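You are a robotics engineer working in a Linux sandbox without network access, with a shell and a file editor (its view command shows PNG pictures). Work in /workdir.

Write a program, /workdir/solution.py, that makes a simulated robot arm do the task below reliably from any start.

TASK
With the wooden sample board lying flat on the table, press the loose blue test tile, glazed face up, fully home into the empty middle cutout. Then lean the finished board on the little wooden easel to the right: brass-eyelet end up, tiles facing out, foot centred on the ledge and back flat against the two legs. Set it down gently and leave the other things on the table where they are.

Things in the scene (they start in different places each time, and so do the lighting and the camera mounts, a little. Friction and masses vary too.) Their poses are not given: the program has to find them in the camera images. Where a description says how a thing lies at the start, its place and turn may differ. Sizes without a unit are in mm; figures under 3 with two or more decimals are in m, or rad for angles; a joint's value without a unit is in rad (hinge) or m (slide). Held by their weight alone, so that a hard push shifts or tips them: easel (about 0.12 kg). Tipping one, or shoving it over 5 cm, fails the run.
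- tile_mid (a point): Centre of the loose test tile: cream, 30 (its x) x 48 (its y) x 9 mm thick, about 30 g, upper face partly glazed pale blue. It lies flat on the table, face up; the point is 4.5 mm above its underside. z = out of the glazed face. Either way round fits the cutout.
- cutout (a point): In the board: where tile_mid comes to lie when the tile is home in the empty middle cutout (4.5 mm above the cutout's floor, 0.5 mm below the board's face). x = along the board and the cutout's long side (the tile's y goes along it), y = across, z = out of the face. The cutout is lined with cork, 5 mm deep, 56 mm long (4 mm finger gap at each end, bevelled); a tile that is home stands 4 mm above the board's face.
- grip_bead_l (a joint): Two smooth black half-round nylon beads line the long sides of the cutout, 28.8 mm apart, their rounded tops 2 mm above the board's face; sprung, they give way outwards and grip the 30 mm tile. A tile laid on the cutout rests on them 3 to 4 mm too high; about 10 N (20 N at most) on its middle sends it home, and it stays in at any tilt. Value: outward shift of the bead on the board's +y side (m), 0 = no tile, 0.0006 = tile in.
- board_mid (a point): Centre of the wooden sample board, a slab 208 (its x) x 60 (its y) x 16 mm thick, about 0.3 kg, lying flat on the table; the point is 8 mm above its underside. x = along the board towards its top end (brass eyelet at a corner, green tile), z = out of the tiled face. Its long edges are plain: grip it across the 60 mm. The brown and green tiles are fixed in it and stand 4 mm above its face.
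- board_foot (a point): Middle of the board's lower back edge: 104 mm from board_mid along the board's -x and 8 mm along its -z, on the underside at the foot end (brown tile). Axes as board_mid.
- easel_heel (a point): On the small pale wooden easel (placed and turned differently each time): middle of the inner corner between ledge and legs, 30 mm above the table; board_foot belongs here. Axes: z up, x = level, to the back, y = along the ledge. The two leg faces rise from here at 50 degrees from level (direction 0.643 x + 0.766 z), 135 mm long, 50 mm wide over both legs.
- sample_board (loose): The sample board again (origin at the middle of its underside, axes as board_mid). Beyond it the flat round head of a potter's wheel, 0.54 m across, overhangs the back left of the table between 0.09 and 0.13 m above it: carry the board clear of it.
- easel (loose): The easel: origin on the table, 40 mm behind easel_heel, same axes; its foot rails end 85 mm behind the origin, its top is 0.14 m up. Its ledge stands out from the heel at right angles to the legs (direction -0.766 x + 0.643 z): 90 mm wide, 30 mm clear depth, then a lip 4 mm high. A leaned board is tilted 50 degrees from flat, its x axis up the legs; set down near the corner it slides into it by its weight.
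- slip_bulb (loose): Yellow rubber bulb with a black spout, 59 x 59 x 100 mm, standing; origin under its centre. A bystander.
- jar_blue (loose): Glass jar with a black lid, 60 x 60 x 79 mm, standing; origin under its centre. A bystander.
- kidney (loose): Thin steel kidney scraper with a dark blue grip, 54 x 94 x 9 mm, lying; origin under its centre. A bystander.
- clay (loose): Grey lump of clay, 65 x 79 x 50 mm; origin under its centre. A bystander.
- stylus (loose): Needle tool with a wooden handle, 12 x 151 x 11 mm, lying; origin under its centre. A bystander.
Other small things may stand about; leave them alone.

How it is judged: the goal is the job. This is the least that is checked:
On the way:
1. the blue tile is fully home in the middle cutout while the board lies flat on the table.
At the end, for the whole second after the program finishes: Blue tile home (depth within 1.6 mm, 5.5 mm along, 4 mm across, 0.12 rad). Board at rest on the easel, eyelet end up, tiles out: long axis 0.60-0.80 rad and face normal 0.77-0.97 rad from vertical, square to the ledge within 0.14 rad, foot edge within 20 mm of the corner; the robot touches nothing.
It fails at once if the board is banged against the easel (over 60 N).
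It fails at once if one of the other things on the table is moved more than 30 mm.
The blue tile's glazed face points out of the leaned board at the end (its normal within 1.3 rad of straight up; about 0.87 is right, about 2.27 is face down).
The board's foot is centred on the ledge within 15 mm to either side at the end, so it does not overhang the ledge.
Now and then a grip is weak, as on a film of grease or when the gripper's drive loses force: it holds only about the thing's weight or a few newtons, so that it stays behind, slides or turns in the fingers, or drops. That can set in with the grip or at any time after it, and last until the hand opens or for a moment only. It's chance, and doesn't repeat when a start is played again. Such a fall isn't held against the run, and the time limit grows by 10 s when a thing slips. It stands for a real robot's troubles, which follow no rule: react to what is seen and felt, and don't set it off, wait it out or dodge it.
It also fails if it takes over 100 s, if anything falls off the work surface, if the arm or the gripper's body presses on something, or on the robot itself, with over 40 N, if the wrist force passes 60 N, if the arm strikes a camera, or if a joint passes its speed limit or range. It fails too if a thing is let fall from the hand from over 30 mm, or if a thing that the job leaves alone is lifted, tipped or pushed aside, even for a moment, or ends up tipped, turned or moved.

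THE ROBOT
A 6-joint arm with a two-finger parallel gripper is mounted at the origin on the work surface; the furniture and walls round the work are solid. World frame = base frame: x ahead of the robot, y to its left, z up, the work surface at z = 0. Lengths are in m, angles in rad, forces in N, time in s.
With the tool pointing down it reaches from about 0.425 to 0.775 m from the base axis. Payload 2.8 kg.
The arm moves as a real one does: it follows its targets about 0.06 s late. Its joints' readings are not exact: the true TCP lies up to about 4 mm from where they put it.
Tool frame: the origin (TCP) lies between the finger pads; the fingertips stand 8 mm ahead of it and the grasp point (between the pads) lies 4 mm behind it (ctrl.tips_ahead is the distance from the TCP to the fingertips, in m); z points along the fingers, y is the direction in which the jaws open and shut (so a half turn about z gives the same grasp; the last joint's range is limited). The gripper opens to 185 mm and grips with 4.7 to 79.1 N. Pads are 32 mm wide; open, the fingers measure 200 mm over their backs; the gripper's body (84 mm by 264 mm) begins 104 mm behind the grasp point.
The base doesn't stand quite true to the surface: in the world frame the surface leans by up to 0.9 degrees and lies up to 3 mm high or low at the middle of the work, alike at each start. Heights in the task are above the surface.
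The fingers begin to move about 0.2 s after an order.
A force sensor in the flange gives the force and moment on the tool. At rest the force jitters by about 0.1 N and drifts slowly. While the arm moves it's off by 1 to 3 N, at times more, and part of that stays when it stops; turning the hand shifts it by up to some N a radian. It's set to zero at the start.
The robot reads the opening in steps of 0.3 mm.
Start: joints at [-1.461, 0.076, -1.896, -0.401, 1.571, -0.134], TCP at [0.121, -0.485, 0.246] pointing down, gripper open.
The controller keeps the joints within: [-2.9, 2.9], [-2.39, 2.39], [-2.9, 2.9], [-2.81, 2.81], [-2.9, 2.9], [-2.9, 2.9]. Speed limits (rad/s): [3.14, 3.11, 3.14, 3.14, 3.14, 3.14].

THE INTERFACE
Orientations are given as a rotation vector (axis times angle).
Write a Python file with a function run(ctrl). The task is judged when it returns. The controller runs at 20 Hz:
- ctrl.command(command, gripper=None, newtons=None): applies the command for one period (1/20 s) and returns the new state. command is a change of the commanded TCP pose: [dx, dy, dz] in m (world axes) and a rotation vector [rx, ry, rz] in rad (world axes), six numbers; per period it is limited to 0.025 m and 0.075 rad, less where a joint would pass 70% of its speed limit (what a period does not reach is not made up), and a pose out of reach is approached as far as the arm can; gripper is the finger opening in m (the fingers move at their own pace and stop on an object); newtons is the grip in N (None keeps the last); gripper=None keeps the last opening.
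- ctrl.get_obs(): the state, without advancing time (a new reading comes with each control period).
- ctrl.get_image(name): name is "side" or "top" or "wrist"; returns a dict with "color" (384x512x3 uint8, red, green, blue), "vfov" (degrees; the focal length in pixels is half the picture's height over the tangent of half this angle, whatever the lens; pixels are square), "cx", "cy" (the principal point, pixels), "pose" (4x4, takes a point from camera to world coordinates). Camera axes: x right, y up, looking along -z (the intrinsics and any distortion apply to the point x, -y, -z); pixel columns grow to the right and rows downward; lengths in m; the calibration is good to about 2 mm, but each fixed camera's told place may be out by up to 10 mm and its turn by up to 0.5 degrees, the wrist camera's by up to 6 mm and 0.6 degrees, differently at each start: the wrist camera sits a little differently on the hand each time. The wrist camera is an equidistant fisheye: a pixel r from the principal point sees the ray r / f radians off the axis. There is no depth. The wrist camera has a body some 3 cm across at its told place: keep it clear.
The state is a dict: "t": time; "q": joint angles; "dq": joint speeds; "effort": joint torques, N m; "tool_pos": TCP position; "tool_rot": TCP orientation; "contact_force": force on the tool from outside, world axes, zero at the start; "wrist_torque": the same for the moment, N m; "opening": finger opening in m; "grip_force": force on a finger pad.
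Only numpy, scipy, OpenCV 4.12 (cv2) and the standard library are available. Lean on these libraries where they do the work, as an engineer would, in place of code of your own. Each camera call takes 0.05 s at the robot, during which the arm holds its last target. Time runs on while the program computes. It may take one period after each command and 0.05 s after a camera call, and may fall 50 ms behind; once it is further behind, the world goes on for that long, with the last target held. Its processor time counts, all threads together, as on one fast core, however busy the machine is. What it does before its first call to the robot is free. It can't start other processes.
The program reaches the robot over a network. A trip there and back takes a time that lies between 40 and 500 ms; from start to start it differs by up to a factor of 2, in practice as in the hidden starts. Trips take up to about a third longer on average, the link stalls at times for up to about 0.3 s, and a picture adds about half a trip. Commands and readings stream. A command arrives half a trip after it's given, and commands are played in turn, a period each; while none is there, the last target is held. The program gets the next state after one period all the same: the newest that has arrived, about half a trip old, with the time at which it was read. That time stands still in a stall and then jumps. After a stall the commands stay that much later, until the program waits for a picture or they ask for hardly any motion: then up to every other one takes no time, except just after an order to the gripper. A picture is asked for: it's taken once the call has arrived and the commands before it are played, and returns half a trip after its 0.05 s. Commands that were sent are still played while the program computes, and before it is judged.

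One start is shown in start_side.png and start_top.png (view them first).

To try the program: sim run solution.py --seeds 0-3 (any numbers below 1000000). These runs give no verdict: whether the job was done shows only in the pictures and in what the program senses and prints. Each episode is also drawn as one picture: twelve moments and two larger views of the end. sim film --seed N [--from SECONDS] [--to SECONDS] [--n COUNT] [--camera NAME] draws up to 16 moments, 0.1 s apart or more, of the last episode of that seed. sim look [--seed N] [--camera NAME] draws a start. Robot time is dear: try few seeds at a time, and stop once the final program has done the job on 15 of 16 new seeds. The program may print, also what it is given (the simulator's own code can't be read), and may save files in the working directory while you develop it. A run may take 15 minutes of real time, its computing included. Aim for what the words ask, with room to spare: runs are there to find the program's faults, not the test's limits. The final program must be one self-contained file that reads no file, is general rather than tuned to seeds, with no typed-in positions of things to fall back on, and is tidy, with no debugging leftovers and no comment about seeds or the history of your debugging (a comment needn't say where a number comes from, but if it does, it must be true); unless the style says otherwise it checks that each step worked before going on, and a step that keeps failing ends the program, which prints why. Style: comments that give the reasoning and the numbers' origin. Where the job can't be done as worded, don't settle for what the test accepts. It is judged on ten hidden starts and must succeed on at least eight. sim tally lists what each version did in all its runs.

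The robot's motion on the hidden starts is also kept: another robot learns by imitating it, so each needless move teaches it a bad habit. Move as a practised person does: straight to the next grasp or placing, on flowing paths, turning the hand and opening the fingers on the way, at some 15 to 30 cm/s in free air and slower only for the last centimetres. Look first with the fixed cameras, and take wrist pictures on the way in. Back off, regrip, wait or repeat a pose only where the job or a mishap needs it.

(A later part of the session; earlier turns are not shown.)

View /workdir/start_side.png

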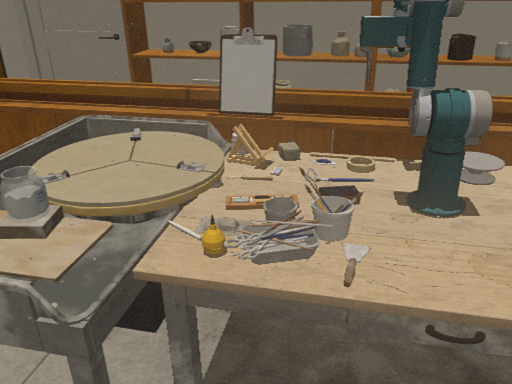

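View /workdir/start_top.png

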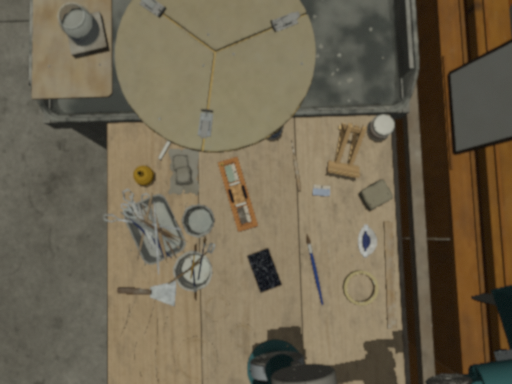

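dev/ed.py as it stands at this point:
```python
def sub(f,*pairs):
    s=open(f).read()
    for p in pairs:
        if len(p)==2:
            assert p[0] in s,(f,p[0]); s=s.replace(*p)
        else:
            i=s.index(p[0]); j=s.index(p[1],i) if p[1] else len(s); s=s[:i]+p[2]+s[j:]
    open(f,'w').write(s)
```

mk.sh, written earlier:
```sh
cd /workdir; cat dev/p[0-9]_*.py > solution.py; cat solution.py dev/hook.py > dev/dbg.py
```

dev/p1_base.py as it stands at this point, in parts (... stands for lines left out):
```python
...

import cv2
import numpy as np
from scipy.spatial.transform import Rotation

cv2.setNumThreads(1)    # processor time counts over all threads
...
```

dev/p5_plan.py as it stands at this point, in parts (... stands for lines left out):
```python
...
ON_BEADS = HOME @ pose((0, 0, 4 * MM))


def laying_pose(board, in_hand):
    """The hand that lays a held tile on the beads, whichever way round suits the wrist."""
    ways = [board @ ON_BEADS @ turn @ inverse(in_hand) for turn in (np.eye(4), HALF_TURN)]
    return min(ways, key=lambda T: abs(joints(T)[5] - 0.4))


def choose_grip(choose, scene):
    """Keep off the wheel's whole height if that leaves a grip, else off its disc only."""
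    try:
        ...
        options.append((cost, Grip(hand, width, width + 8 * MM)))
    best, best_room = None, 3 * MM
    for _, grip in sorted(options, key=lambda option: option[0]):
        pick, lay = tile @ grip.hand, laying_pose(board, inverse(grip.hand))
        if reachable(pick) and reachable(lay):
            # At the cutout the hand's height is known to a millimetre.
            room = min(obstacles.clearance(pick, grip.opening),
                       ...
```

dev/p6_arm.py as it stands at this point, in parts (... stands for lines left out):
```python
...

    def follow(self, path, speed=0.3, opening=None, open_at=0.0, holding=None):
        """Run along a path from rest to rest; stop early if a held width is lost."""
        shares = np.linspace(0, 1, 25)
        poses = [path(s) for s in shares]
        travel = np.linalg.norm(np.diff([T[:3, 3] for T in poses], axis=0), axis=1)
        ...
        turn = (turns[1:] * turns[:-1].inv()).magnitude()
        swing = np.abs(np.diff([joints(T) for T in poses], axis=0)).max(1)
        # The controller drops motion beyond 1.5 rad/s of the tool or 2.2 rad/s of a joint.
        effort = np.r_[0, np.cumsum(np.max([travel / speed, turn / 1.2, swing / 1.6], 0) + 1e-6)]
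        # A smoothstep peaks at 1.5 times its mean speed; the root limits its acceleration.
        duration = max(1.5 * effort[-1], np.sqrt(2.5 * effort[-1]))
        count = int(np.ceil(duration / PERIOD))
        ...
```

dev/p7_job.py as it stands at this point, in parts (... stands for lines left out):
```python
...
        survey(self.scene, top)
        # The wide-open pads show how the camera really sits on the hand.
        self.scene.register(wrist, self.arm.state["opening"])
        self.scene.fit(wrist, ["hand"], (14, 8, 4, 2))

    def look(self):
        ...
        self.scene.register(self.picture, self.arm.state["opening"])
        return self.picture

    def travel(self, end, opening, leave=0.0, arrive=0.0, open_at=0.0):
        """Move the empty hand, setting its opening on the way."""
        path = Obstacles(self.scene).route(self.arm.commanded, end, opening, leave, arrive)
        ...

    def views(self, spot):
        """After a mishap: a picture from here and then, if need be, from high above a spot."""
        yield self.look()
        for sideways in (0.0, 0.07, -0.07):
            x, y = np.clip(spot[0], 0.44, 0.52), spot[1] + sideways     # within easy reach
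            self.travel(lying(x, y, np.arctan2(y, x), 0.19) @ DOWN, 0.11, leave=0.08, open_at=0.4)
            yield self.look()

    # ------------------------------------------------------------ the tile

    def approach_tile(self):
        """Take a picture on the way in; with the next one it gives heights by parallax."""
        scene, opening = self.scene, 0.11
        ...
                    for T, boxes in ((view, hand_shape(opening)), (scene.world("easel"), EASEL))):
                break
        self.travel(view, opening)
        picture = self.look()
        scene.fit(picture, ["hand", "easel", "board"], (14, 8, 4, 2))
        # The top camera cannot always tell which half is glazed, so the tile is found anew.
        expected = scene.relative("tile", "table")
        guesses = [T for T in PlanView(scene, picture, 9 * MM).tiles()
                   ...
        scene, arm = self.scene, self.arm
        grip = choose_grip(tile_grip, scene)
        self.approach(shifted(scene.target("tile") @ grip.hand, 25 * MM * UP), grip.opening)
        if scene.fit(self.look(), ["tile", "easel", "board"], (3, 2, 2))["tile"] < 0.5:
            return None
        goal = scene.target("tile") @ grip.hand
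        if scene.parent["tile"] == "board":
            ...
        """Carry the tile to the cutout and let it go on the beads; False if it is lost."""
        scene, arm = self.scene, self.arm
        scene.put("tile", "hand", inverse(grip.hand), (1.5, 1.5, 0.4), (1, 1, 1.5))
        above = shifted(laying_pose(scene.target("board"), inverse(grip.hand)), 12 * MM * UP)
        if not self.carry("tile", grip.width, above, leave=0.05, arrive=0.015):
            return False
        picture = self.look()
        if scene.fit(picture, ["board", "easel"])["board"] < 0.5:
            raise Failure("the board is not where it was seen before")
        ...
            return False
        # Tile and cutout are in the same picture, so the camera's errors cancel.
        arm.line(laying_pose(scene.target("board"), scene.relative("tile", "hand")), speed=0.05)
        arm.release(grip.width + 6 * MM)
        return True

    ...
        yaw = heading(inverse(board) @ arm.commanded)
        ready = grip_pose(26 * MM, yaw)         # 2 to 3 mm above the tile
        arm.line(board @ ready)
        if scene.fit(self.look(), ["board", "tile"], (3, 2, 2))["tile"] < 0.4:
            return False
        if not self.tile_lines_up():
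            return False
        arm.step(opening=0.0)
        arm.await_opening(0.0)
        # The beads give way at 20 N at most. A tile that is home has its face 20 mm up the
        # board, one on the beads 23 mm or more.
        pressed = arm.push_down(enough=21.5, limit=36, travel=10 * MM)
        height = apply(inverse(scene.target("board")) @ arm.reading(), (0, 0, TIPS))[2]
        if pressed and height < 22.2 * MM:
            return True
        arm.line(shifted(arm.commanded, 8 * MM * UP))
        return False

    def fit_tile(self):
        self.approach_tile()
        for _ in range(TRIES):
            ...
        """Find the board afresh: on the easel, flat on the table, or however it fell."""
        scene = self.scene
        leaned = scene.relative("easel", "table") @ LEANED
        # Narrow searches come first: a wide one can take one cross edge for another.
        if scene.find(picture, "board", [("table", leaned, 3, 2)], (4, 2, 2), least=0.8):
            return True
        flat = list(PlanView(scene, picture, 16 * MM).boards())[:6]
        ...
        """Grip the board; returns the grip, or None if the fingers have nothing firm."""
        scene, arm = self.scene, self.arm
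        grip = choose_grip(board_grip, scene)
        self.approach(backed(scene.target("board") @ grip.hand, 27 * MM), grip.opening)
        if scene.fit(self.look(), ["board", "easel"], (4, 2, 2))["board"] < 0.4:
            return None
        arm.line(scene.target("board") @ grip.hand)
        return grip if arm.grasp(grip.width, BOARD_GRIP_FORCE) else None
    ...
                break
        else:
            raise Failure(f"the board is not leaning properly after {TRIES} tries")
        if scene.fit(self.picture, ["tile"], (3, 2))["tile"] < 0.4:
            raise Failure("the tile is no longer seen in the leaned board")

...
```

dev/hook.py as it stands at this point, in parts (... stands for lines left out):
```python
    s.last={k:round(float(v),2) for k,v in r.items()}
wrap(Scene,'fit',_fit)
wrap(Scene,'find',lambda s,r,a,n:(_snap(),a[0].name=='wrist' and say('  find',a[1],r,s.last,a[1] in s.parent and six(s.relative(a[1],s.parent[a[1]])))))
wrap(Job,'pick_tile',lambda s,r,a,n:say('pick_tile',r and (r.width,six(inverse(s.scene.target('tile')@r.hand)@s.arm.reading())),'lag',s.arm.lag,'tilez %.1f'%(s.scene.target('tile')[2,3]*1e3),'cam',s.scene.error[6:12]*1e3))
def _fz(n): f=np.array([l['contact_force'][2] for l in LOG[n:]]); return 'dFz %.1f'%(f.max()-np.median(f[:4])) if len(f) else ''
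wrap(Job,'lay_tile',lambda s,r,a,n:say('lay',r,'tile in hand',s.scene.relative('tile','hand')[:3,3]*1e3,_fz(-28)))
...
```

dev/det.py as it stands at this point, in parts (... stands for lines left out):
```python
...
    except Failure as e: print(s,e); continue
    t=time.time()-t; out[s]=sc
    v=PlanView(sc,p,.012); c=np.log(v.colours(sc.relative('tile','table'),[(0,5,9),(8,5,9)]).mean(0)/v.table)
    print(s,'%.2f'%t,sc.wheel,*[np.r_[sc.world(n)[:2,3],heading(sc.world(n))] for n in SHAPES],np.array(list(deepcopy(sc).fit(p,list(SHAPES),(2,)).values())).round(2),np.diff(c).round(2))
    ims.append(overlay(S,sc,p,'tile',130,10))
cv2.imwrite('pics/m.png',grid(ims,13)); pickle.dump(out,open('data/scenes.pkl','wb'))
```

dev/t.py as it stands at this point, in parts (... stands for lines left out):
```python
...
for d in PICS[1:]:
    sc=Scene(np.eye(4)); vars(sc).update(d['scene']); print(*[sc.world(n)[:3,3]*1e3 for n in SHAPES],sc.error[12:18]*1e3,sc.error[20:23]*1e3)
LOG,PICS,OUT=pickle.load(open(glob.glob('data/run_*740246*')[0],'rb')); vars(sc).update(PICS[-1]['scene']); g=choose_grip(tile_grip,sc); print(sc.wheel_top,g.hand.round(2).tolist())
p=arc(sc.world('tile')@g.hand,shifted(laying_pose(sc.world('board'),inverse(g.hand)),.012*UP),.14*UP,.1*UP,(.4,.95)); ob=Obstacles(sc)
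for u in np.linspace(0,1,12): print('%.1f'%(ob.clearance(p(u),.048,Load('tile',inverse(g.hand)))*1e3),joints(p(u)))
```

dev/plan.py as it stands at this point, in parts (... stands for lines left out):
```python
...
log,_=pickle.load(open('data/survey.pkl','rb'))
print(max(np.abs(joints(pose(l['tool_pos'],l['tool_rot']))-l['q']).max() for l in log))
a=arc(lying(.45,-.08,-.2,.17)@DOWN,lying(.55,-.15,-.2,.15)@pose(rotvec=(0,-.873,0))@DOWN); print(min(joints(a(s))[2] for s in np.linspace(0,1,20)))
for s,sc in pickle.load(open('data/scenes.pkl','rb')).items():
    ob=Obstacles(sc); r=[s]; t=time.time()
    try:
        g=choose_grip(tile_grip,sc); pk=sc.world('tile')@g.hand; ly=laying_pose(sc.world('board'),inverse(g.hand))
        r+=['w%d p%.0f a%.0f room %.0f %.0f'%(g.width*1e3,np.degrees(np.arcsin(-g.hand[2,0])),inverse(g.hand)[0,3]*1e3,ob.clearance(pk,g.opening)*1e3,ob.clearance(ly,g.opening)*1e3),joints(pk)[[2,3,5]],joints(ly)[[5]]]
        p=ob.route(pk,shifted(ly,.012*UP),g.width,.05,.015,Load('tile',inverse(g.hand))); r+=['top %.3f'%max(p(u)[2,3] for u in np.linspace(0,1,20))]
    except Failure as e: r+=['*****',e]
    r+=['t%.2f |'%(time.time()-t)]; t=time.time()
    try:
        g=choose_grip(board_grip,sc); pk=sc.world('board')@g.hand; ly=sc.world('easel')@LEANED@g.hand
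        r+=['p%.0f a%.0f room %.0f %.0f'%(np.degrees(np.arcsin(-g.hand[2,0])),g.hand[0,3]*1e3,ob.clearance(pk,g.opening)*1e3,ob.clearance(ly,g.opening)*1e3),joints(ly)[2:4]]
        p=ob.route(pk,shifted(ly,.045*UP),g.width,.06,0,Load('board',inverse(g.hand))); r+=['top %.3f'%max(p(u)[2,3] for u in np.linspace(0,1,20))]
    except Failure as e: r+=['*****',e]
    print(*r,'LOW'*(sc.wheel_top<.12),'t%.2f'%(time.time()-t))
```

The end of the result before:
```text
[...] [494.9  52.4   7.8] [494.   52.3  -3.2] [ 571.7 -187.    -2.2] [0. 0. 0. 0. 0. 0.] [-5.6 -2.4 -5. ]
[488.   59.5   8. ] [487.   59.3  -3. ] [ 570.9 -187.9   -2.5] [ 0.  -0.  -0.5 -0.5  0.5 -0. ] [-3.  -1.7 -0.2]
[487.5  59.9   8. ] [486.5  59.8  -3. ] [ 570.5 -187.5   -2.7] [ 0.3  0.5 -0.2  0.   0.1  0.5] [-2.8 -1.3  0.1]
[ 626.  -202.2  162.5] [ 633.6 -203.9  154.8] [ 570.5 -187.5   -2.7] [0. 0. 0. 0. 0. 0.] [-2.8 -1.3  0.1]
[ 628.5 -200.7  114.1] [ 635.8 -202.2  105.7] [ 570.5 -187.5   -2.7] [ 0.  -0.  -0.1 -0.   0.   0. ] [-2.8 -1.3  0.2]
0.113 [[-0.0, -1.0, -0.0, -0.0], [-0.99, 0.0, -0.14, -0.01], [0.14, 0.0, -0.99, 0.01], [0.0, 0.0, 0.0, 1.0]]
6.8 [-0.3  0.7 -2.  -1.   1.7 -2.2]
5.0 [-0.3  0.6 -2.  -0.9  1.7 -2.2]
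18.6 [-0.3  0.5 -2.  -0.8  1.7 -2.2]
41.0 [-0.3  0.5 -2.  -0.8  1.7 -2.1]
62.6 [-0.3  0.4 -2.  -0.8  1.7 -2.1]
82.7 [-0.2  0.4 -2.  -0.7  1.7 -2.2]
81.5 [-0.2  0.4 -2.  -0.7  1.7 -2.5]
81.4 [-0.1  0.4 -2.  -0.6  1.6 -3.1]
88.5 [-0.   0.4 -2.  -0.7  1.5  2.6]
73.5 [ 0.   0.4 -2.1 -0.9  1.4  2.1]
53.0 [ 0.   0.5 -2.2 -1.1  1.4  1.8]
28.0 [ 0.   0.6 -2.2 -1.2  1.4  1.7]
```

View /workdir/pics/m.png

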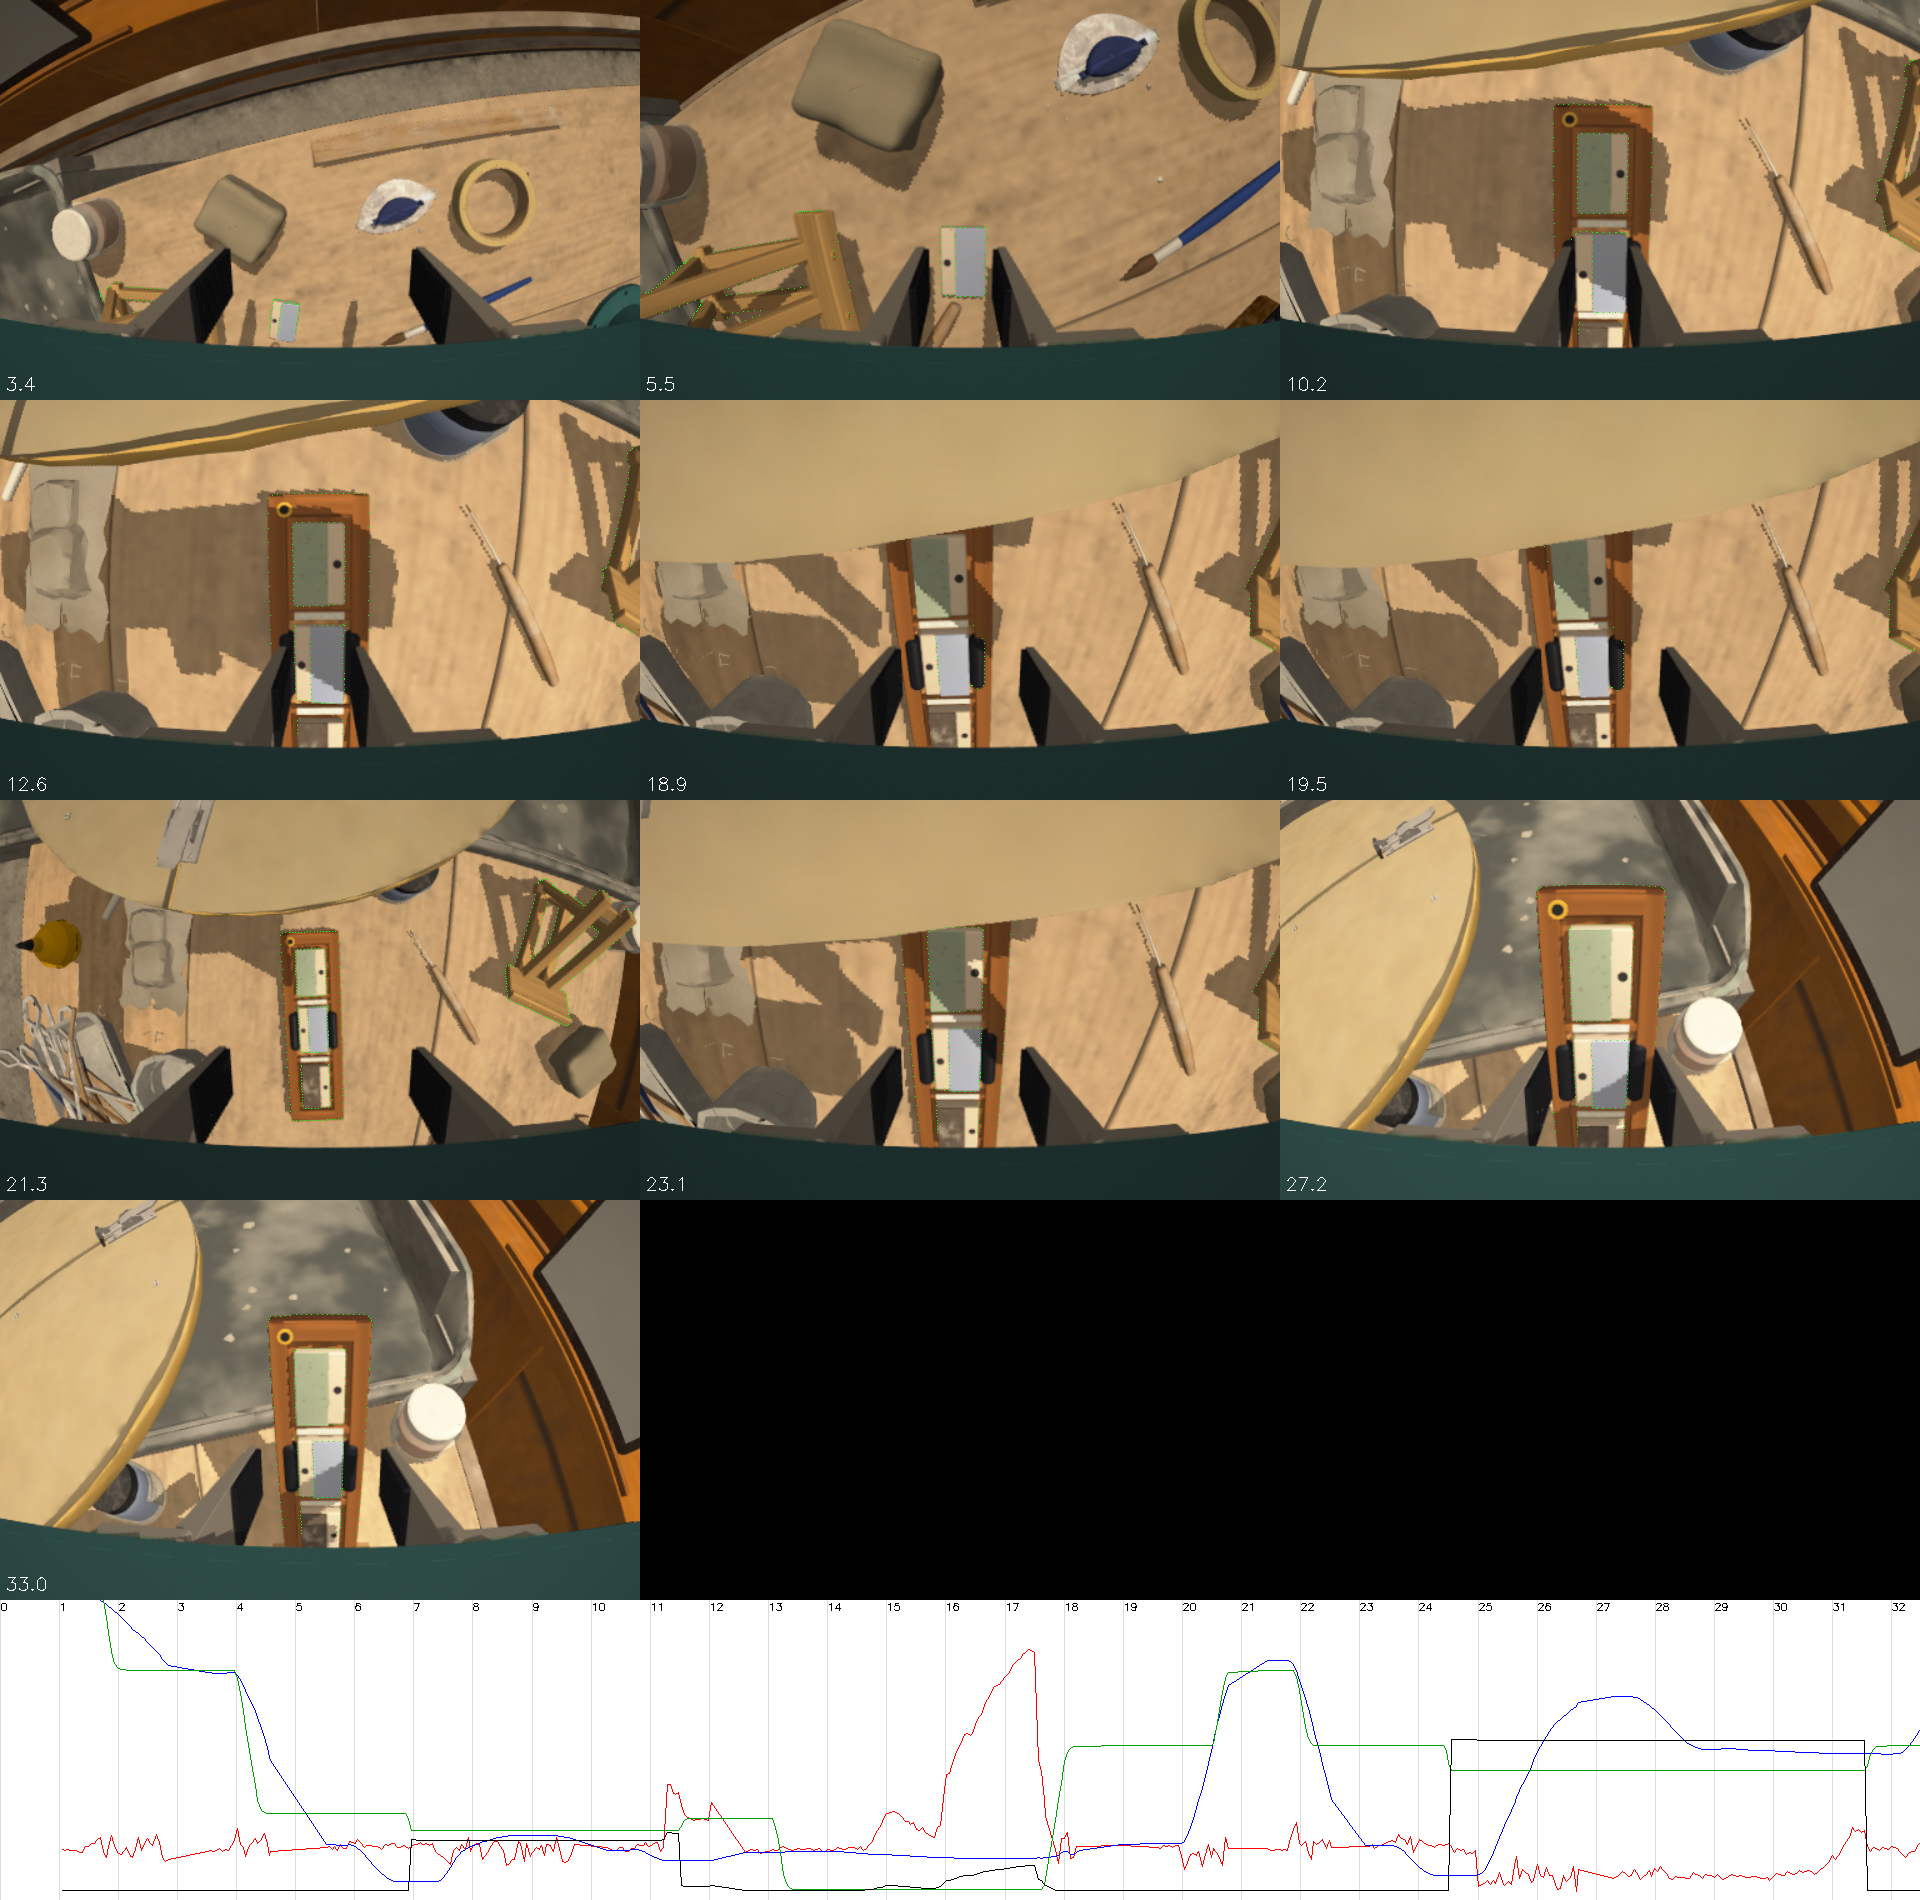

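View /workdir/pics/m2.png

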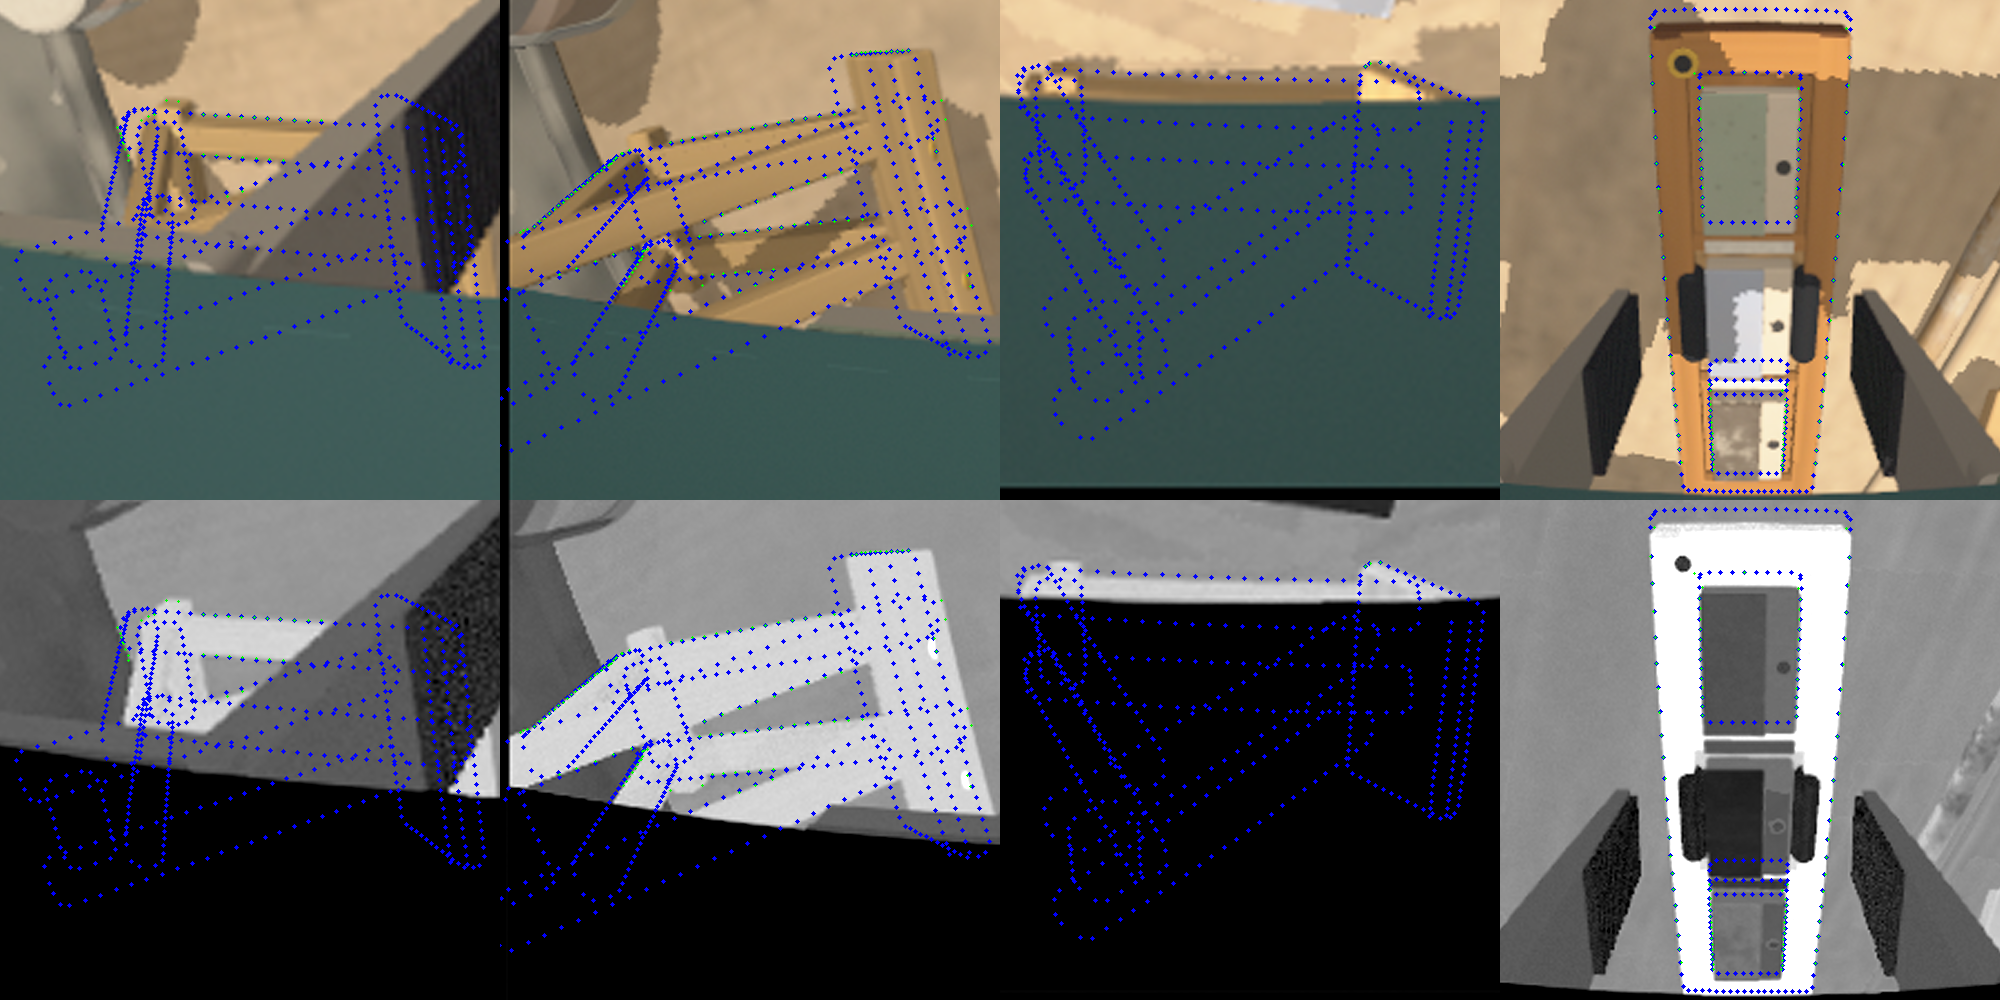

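```bash
cd /workdir; python3 - <<'E'
import sys; sys.path.insert(0,'dev')
from ed import sub
sub('dev/p1_base.py',("from scipy.spatial","from scipy.ndimage import gaussian_filter1d, maximum_filter1d\nfrom scipy.spatial"))
sub('dev/p3_vision.py',("    def fit(",None,'''    def fit(self, picture, name, searches):
        """Update from a thing's edges; returns the share of its outline that was found."""
        noise = 0.25 if picture.name == "wrist" else 0.6    # pixels
        prior, prior_information = self.error.copy(), inverse(self.covariance)
        for search in searches:
            edges = self.match(picture, name, search)
            for tolerance in search * np.array([0.6, 0.4, 0.25]):
                miss, jacobian = self.linearise(picture, name, edges)
                weights = edges.weights / noise ** 2 / (1 + (miss / tolerance) ** 2) ** 2
                information = prior_information + (jacobian.T * weights) @ jacobian
                pull = prior_information @ (prior - self.error) - (jacobian.T * weights) @ miss
                self.error += np.linalg.solve(information, pull)
        self.covariance = inverse(information)
        # A glimpse of a large thing can be matched wrongly, so it must not score well.
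        return np.sum(np.abs(miss) < 1.2) / max(edges.expected, 20 if name == "tile" else 60)

    def adopt_best(self, trials, least, plenty):
        """Take over the best of some (support, scene) pairs; False if none has `least`."""
        best, best_support = None, least
        for support, trial in trials:
            if support > best_support:
                best, best_support = trial, support
            if support > max(plenty, least):
                break
        if best is not None:
            vars(self).update(vars(best))
        return best is not None

    def trial(self, picture, name, searches, guess=None):
        trial = deepcopy(self)
        if guess:
            trial.put(name, *guess)
        return trial.fit(picture, name, searches), trial

    def track(self, picture, name, least=0.75, searches=((4, 2, 2), (14, 8, 4, 2))):
        """Refine a thing that is about where it is believed to be; False if it is not seen.

        The narrow search comes first, because a wide one can take one edge for another.
        """
        return self.adopt_best((self.trial(picture, name, s) for s in searches), least, 0.9)

    def find(self, picture, name, guesses, searches, least=0.6, plenty=0.8):
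        """Place a thing afresh by the best of some guesses, which are arguments for `put`."""
        return self.adopt_best((self.trial(picture, name, searches, guess) for guess in guesses),
                               least, plenty)


'''))
sub('dev/p5_plan.py',("def laying_pose(","def choose_grip",'''def laying_pose(board, in_hand, coming_from):
    """The hand that lays a held tile on the beads, whichever way round needs least turning."""
    def turning(T):
        q6 = joints(T)[5]       # it is about zero again for the grip on the board
        return abs(q6 - joints(coming_from)[5]) + 1.1 * abs(q6)

    return min((board @ ON_BEADS @ turn @ inverse(in_hand) for turn in (np.eye(4), HALF_TURN)),
               key=turning)


'''),("        pick, lay = tile @ grip.hand, laying_pose(board, inverse(grip.hand))\n","        pick = tile @ grip.hand\n        lay = laying_pose(board, inverse(grip.hand), pick)\n"))
sub('dev/p6_arm.py',("np.linspace(0, 1, 25)","np.linspace(0, 1, 41)"),
("        effort = np.r_[0,","        # A smoothstep",'''        times = np.max([travel / speed, turn / 1.2, swing / 1.5], 0) + 1e-6
        effort = np.r_[0, np.cumsum(gaussian_filter1d(maximum_filter1d(times, 5), 4))]
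'''))
sub('dev/p7_job.py',
('self.scene.fit(wrist, ["hand"], (14, 8, 4, 2))','self.scene.track(wrist, "hand")'),
("    def travel(","    def travel(",'''    def sees(self, name):
        """Refine the board or the easel from the last picture, or else find it there afresh."""
        if self.scene.track(self.picture, name):
            return True
        view = PlanView(self.scene, self.picture, 12 * MM)
        guesses = view.boards() if name == "board" else view.easels()
        return self.scene.find(self.picture, name, on_table(guesses), (10, 5, 2), least=0.8)

    def sees_tile(self):
        # Fingers and beads hide much of its outline, and glare the edge of its glaze.
        return self.scene.track(self.picture, "tile", least=0.45, searches=[(4, 2, 2)])

'''),
("    def approach_tile(","        # The top camera cannot",'''    def viewpoint(self):
        """A pose and opening on the way to the tile from which it and the easel are seen."""
        scene = self.scene
        tile, easel = scene.world("tile"), scene.world("easel")
        yaw = heading(self.arm.commanded)
        # A turn to the right would face the camera away from the easel, so that comes later.
        yaw += 0.75 * max(heading(tile @ choose_grip(tile_grip, scene).hand) - yaw, 0)
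        corners, timber = apply(tile, 1.3 * LOAD_POINTS["tile"]), apply(easel, EASEL_POINTS[::9])

        def hidden_share(option):
            view, opening = option
            eye = (view @ scene.relative("wrist", "hand"))[:3, 3]

            def behind(T, boxes, points):
                return hidden(boxes, apply(inverse(T), eye), apply(inverse(T), points)).mean()

            hand = hand_shape(opening)
            return (3 * behind(view, hand, corners) + 3 * behind(easel, EASEL, corners)
                    + max(behind(view, hand, timber), 0.3) + 9 * (not reachable(view)))

        # At this height the fingertips pass 30 mm above the easel.
        offsets = MM * np.array([(-20, -110), (-60, -90), (-70, -50), (0, -60), (-60, -10), (0, 0)])
        views = [lying(*(tile[:2, 3] + offset), yaw, 0.18) @ DOWN for offset in offsets]
        return min(product(views, (0.11, 0.17)), key=hidden_share)

    def approach_tile(self):
        """Take a picture on the way in; with the next one it gives heights by parallax."""
        scene = self.scene
        self.travel(*self.viewpoint())
        picture = self.look()
        scene.track(picture, "hand")
        self.sees("easel")
        scene.track(picture, "board")
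'''),
('''        if scene.fit(self.look(), ["tile", "easel", "board"], (3, 2, 2))["tile"] < 0.5:
''','''        self.look()
        self.sees("easel")
        if not self.sees_tile():
'''),
('''        above = shifted(laying_pose(scene.target("board"), inverse(grip.hand)), 12 * MM * UP)
''','''        above = shifted(laying_pose(scene.target("board"), inverse(grip.hand), arm.commanded),
                        12 * MM * UP)
'''),
('''        picture = self.look()
        if scene.fit(picture, ["board", "easel"])''','''        arm.release(grip.width + 6''','''        self.look()
        if not self.sees("board"):
            raise Failure("the board is not where it was seen before")
        scene.track(self.picture, "easel")
        if not (self.sees_tile() and arm.holds(grip.width)):
            return False
        # Tile and cutout are in the same picture, so the camera's errors cancel.
        goal = laying_pose(scene.target("board"), scene.relative("tile", "hand"), arm.commanded)
        arm.line(goal, speed=0.05)
'''),
('''        if scene.fit(self.look(), ["board", "tile"]''','''        arm.step(opening=0.0)''','''        self.look()
        if not (self.sees("board") and self.sees_tile() and self.tile_lines_up()):
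            return False
'''),
('''        if pressed and height <''','''    def fit_tile''','''        # Straight up first: fingers that tilt or open on the tile would drag the board.
        arm.line(shifted(arm.commanded, 14 * MM * UP), speed=0.2)
        return pressed and height < 22.2 * MM

'''),
("grip.hand, 27 * MM)","grip.hand, 32 * MM)"),
('''        if scene.fit(self.look(), ["board", "easel"], (4, 2, 2))["board"] < 0.4:
''','''        # The wheel may hide half of the board from here.
        if not scene.track(self.look(), "board", least=0.55):
'''),
('''scene.fit(self.picture, ["tile"], (3, 2))["tile"] < 0.4''','not self.sees_tile()'),
("        # Narrow searches come first: a wide one can take one cross edge for another.\n",""))
sub('dev/hook.py',("def _fit(","wrap(Job,'pick_tile'",'''_S=[]
wrap(Scene,'fit',lambda s,r,a,n:_S.append(round(float(r),2)))
def _rep(kind):
    def f(s,r,a,n):
        _snap()
        if a[0].name=='wrist' and (kind=='find' or (0<max(_S)<.85) or len(_S)>1 and r and a[1]!='hand'): say('  '+kind,a[1],r,_S,kind=='find' and six(s.relative(a[1],s.parent[a[1]])))
        _S.clear()
    return f
wrap(Scene,'find',_rep('find')); wrap(Scene,'track',_rep('track'))
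'''))
sub('dev/det.py',("np.array(list(deepcopy(sc).fit(p,list(SHAPES),(2,)).values()))","np.array([sc.trial(p,n,(2,))[0] for n in SHAPES])"))
sub('dev/plan.py',("inverse(g.hand))\n        r+=['w","inverse(g.hand),pk); ob=Obstacles(sc)\n        r+=['w"),
("    except Failure as e: r+=['*****',e]\n    r+=['t","""        J=Job.__new__(Job); J.scene=sc; sc.nominal['wrist']=MOUNT; J.arm=FA(); J.travel(*J.viewpoint()); J.approach(shifted(pk,.025*UP),g.opening)
        J.arm.commanded=sc.world('board')@grip_pose(.033,heading(inverse(sc.world('board'))@ly)); J.approach(backed(sc.world('board')@choose_grip(board_grip,sc).hand,.032),.072); r+=[np.array(J.arm.ratio)]
    except Failure as e: r+=['*****',e]\n    r+=['t"""),
("for s,sc in","""MOUNT=inverse(pose(_[2]['obs']['tool_pos'],_[2]['obs']['tool_rot']))@_[2]['pose']
class FA:
    def __init__(s): s.commanded=pose(log[0]['tool_pos'],log[0]['tool_rot']); s.ratio=[]
    def follow(s,p,**k):
        P=np.array([p(u)[:3,3] for u in np.linspace(0,1,30)]); s.commanded=p(1); s.ratio.append(np.linalg.norm(np.diff(P,axis=0),axis=1).sum()-np.linalg.norm(P[0]-P[-1]))
    def await_opening(s,o): pass
for s,sc in"""))
E
sh dev/mk.sh; python3 dev/det.py > data/det.txt; grep -c show data/det.txt; python3 dev/plan.py > data/plan.txt; grep -E '\*\*\*|top 0.2|t0\.[2-9]|LOW' data/plan.txt; grep -oE 'top [0-9.]+ \[[^]]*\]' data/plan.txt | cut -d' ' -f3- | sort | uniq -c; for s in 39 74; do sim run dev/dbg.py --seeds $s; done; sim run dev/dbg.py --seeds 100-103
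```

```text
0
seed 39: ran (34.32 s, 0.43 s of it while the program computed)
  peaks (forces smoothed over 0.04 s; joint_speed as a share of its limit): {'wrist_N': 24.28, 'joint_speed': 0.48}
  printed:
      1.0 /workdir/data/run_1799219206661120.pkl
      5.5   track easel True [0.86, 0.95] False
      5.5   find tile True [1.0] [ 554.   -87.5   -0.     0.     0.  -163.1]
      7.7   track easel False [0.28, 0.28] False
      7.7   find easel False [] [ 572.2 -155.3    0.     0.     0.   -21.4]
      9.3 pick_tile (0.048, array([-0.5,  0.2, -1. , -0.1,  0.1, -0. ])) lag 10 tilez -4.4 cam [-2.1 -1.9 -0.5  1.3 -2.  -2.4]
     11.2   track tile True [0.61] False
     12.7   release dFz 1.6
     12.7 lay True tile in hand [-10.6  -0.   11.6] dFz 1.7
     19.5   push True 4.7s sank 5.8 dFz 22.5
     19.9 press True tile [-0.4  0.8 13.8] yaw 0.007 tips [ 2.6  0.3 20.8]
     22.9   track board True [0.88, 0.88] False
     24.6 pick_board [   6.1   -0.    13.8 -177.8   -0.    28.2]
     27.5   find board True [1.0] [  6.9  -0.   14.6 177.5  -0.  -29.6]
     30.8   push True 2.1s sank 5.3 dFz 2.9
     31.5   release dFz 6.1
     32.9   find board True [1.0] [ 635.4 -180.6  109.4   -9.6  -49.8  -19.8]
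     32.9 leans True [-0.  -0.6 -0.5 -0.1 -0.4  0.2]
    Done: the tile is home and the board leans on the easel.
seed 39 drawn, picture: /workdir/pics/film_17_39.png
1 run
seed 74: ran (31.82 s, 0.31 s of it while the program computed)
  peaks (forces smoothed over 0.04 s; joint_speed as a share of its limit): {'wrist_N': 24.49, 'joint_speed': 0.49}
  printed:
      0.9 /workdir/data/run_1799219243457241.pkl
      3.8   track easel True [0.11, 0.97] False
      3.8   find tile True [0.96] [ 473.7 -156.    -0.     0.     0.    69.5]
      6.0   track easel True [0.87, 0.88] False
      7.5 pick_tile (0.03, array([ 0.1, -0. , -0.4, -0.1,  0.1, -0. ])) lag 9 tilez -4.1 cam [ 1.  -3.6  2.8 -0.2  4.7  0.8]
     11.1   track easel True [0.78, 0.78] False
     12.6   release dFz 4.9
     12.6 lay True tile in hand [-0.7 -0.2 11.2] dFz 4.8
     18.7   push True 4.3s sank 6.2 dFz 22.2
     19.1 press True tile [ 0.8 -0.1 14.6] yaw 0.006 tips [ 3.9 -1.7 20.8]
     22.5 pick_board [   6.1   -0.    13.8 -177.8   -0.    28.2]
     25.3   find board True [0.99] [   7.4   -0.1   14.6 -177.6   -0.2   29.5]
     28.4   push True 1.9s sank 4.4 dFz 3.2
     29.1   release dFz 7.2
     30.4   find board True [1.0] [ 633.9 -201.5  110.    -6.   -49.4  -11.7]
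     30.4 leans True [-0.1 -0.9  0.6 -0.6  0.4  0.1]
    Done: the tile is home and the board leans on the easel.
seed 74 drawn, picture: /workdir/pics/film_18_74.png
1 run
seed 100: ran (40.97 s, 0.53 s of it while the program computed)
  peaks (forces smoothed over 0.04 s; joint_speed as a share of its limit): {'wrist_N': 23.82, 'joint_speed': 0.49}
  printed:
      1.0 /workdir/data/run_1799219277546608.pkl
      4.1   track easel False [0.35, 0.75] False
      4.1   find easel False [] [ 571.2 -219.2   -0.    -0.     0.   -10.5]
      4.1   track board True [0.31, 1.0] False
      4.1   find tile True [0.81] [ 385.5 -167.5   -0.     0.    -0.  -135.4]
      6.2   track easel True [0.85, 0.85] False
      7.7 pick_tile (0.03, array([ 0.2, -0.1, -0.3,  0. ,  0.1, -0.1])) lag 10 tilez -4.1 cam [ 1.4  4.   0.4 -0.9  1.4  5.9]
      8.7 lay False tile in hand [-0.   0.  11.5] dFz 0.5
    The tile slipped or is not home; looking for it again.
      9.4   release dFz 2.1
     10.0   find tile True [0.2, 0.23, 1.0] [350.2 -76.1  -0.   -0.    0.   -2.7]
     12.0   find easel False [] [ 575.2 -201.4    0.    -0.     0.    -9.6]
     12.0 pick_tile None lag 10 tilez -3.8 cam [ 1.4  4.   0.4 -0.9  1.4  5.9]
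    The tile slipped or is not home; looking for it again.
     12.7   release dFz 0.4
     13.3   find tile True [1.0] [ 385.  -167.3    0.    -0.    -0.  -135. ]
     15.5   track easel True [0.84, 0.84] False
     17.0 pick_tile (0.03, array([-0.6,  0.4, -0.3,  0. ,  0.1, -0. ])) lag 10 tilez -4.0 cam [ 1.4  4.   0.4 -0.9  1.5  5.8]
     19.6   track easel True [0.82, 0.8] False
     19.6   track tile True [0.84] False
     21.1   release dFz 1.1
     21.1 lay True tile in hand [ 0.5  0.  11.4] dFz 1.3
     27.7   push True 4.8s sank 6.5 dFz 22.6
     28.2 press True tile [ 0.1 -0.  13.9] yaw 0.001 tips [ 3.3  0.4 20.9]
     31.4 pick_board [   4.6   -0.    12.1 -179.6   -0.    12.6]
     34.4   find board True [0.99] [   4.6   -0.1   12.7 -179.4   -0.1   12.6]
     37.5   push True 1.9s sank 5.4 dFz 2.8
     38.2   release dFz 6.5
     39.5   find board True [1.0] [ 642.3 -213.7  109.7   -4.4  -51.1   -8.9]
     39.5 leans True [ 0.7 -0.6 -0.7 -0.1 -1.3  0.1]
    Done: the tile is home and the board leans on the easel.
seed 101: ran (31.6 s, 0.25 s of it while the program computed)
  peaks (forces smoothed over 0.04 s; joint_speed as a share of its limit): {'wrist_N': 24.32, 'joint_speed': 0.48}
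  printed:
      1.0 /workdir/data/run_1799219277496966.pkl
      3.6   find tile True [0.97] [ 404.2 -190.2   -0.    -0.    -0.   110.9]
      7.2 pick_tile (0.03, array([ 0.2,  0.2, -0.3, -0. ,  0.1,  0. ])) lag 10 tilez -4.0 cam [ 0.8  2.8 -1.   1.8  1.7 -6. ]
      9.8   track easel True [0.86, 0.87] False
      9.8   track tile True [0.84] False
     11.4   release dFz 6.9
     11.4 lay True tile in hand [ 0.2 -0.1 11. ] dFz 6.7
     18.1   push True 4.7s sank 6.2 dFz 22.3
     18.5 press True tile [ 1.5 -0.4 13.7] yaw 0.000 tips [ 6.2 -2.4 21.2]
     20.3   track board True [0.83, 0.82] False
     21.9 pick_board [   6.1   -0.    13.8 -177.8   -0.    28.2]
     24.7   find board True [1.0] [   7.    -0.1   14.4 -177.6   -0.1   28.8]
     28.0   push True 2.1s sank 5.9 dFz 2.6
     28.7   release dFz 6.2
     30.1   find board True [1.0] [ 624.1 -204.4  109.9   -8.8  -49.5  -17.9]
     30.1 leans True [ 0.2 -0.7  0.2 -0.6 -0.   0.1]
    Done: the tile is home and the board leans on the easel.
seed 102: ran (33.62 s, 0.26 s of it while the program computed)
  peaks (forces smoothed over 0.04 s; joint_speed as a share of its limit): {'wrist_N': 24.74, 'joint_speed': 0.42}
  printed:
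      1.1 /workdir/data/run_1799219277603821.pkl
      4.0   track easel True [0.36, 0.96] False
      4.0   track board True [0.88, 0.88] False
      4.0   find tile True [0.84] [ 432.4 -168.3   -0.     0.    -0.   160.7]
      7.6 pick_tile (0.03, array([ 0. ,  0.4, -0.4, -0. ,  0.1,  0. ])) lag 11 tilez -3.3 cam [ 2.3 -3.   4.7 -1.8  4.  -1.8]
     10.1   track easel False [0.35, 0.35] False
     10.1   track tile True [0.76] False
     11.7   release dFz 1.6
     11.7 lay True tile in hand [-0.2  0.1 11.5] dFz 1.5
     19.2   push True 5.5s sank 7.0 dFz 22.4
     19.7 press True tile [ 0.5  0.4 14.1] yaw 0.006 tips [ 2.6 -0.  20. ]
     23.3 pick_board [   6.1   -0.    13.8 -177.8   -0.    28.2]
     26.4   find board True [1.0] [   6.9   -0.1   15.4 -177.4   -0.    29.5]
     30.0   push True 2.4s sank 7.0 dFz 3.0
     30.8   release dFz 6.6
     32.1   find board True [1.0] [ 626.6 -208.1  109.9   -6.9  -50.   -14.3]
     32.1 leans True [ 0.1 -0.7  0.2 -0.1 -0.3  0.2]
    Done: the tile is home and the board leans on the easel.
seed 103: ran (28.15 s, 0.28 s of it while the program computed)
  peaks (forces smoothed over 0.04 s; joint_speed as a share of its limit): {'wrist_N': 25.38, 'joint_speed': 0.48}
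  printed:
      0.7 /workdir/data/run_1799219277722750.pkl
      3.8   track hand False [0.71, 0.71] False
      3.8   track easel True [0.19, 0.96] False
      3.8   find tile True [1.0] [442.9 -63.8  -0.    0.    0.  -27.3]
      7.0 pick_tile (0.03, array([-0.1,  0.1, -0.3,  0. ,  0. , -0. ])) lag 8 tilez -2.8 cam [-1.5  2.2  1.1  2.3  1.8  2.6]
      8.7   track easel True [0.88, 0.88] False
     10.1   release dFz 0.9
     10.1 lay True tile in hand [ 0.2  0.  11.4] dFz 1.2
     15.6   push True 3.9s sank 6.6 dFz 22.8
     16.1 press True tile [ 0.4  0.2 14.5] yaw -0.001 tips [ 0.9 -0.  20.8]
     19.4 pick_board [   5.7   -0.    13.5 -178.2   -0.    25.1]
     22.3   find board True [1.0] [   6.1   -0.    14.8 -178.    -0.1   26.3]
     25.0   push True 1.5s sank 2.2 dFz 2.6
     25.6   release dFz 5.7
     26.7   find board True [0.99] [ 525.7 -206.   109.8  -11.   -49.5  -23.1]
     26.7 leans True [ 0.4 -0.4 -0.2  0.  -0.3  0.2]
    Done: the tile is home and the board leans on the easel.
seed 100 drawn, picture: /workdir/pics/film_22_100.png
seed 101 drawn, picture: /workdir/pics/film_22_101.png
seed 102 drawn, picture: /workdir/pics/film_22_102.png
seed 103 drawn, picture: /workdir/pics/film_22_103.png
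4 run
Traceback (most recent call last):
  File "/workdir/dev/plan.py", line 20, in <module>
    J=Job.__new__(Job); J.scene=sc; sc.nominal['wrist']=MOUNT; J.arm=FA(); J.travel(*J.viewpoint()); J.approach(shifted(pk,.025*UP),g.opening)
                                                                                     ~~~~~~~~~~~^^
  File "/workdir/solution.py", line 937, in viewpoint
    return min(product(views, (0.11, 0.17)), key=hidden_share)
  File "/workdir/solution.py", line 925, in hidden_share
    eye = (view @ scene.relative("wrist", "hand"))[:3, 3]
                  ~~~~~~~~~~~~~~^^^^^^^^^^^^^^^^^
  File "/workdir/solution.py", line 265, in relative
    return inverse(self.world(base)) @ self.world(name)
                   ~~~~~~~~~~^^^^^^
  File "/workdir/solution.py", line 259, in world
    for link in self.chain(name):
                ~~~~~~~~~~^^^^^^
  File "/workdir/solution.py", line 255, in chain
    return [] if name is None else self.chain(self.parent[name]) + [name]
                                              ~~~~~~~~~~~^^^^^^
KeyError: 'hand'
```

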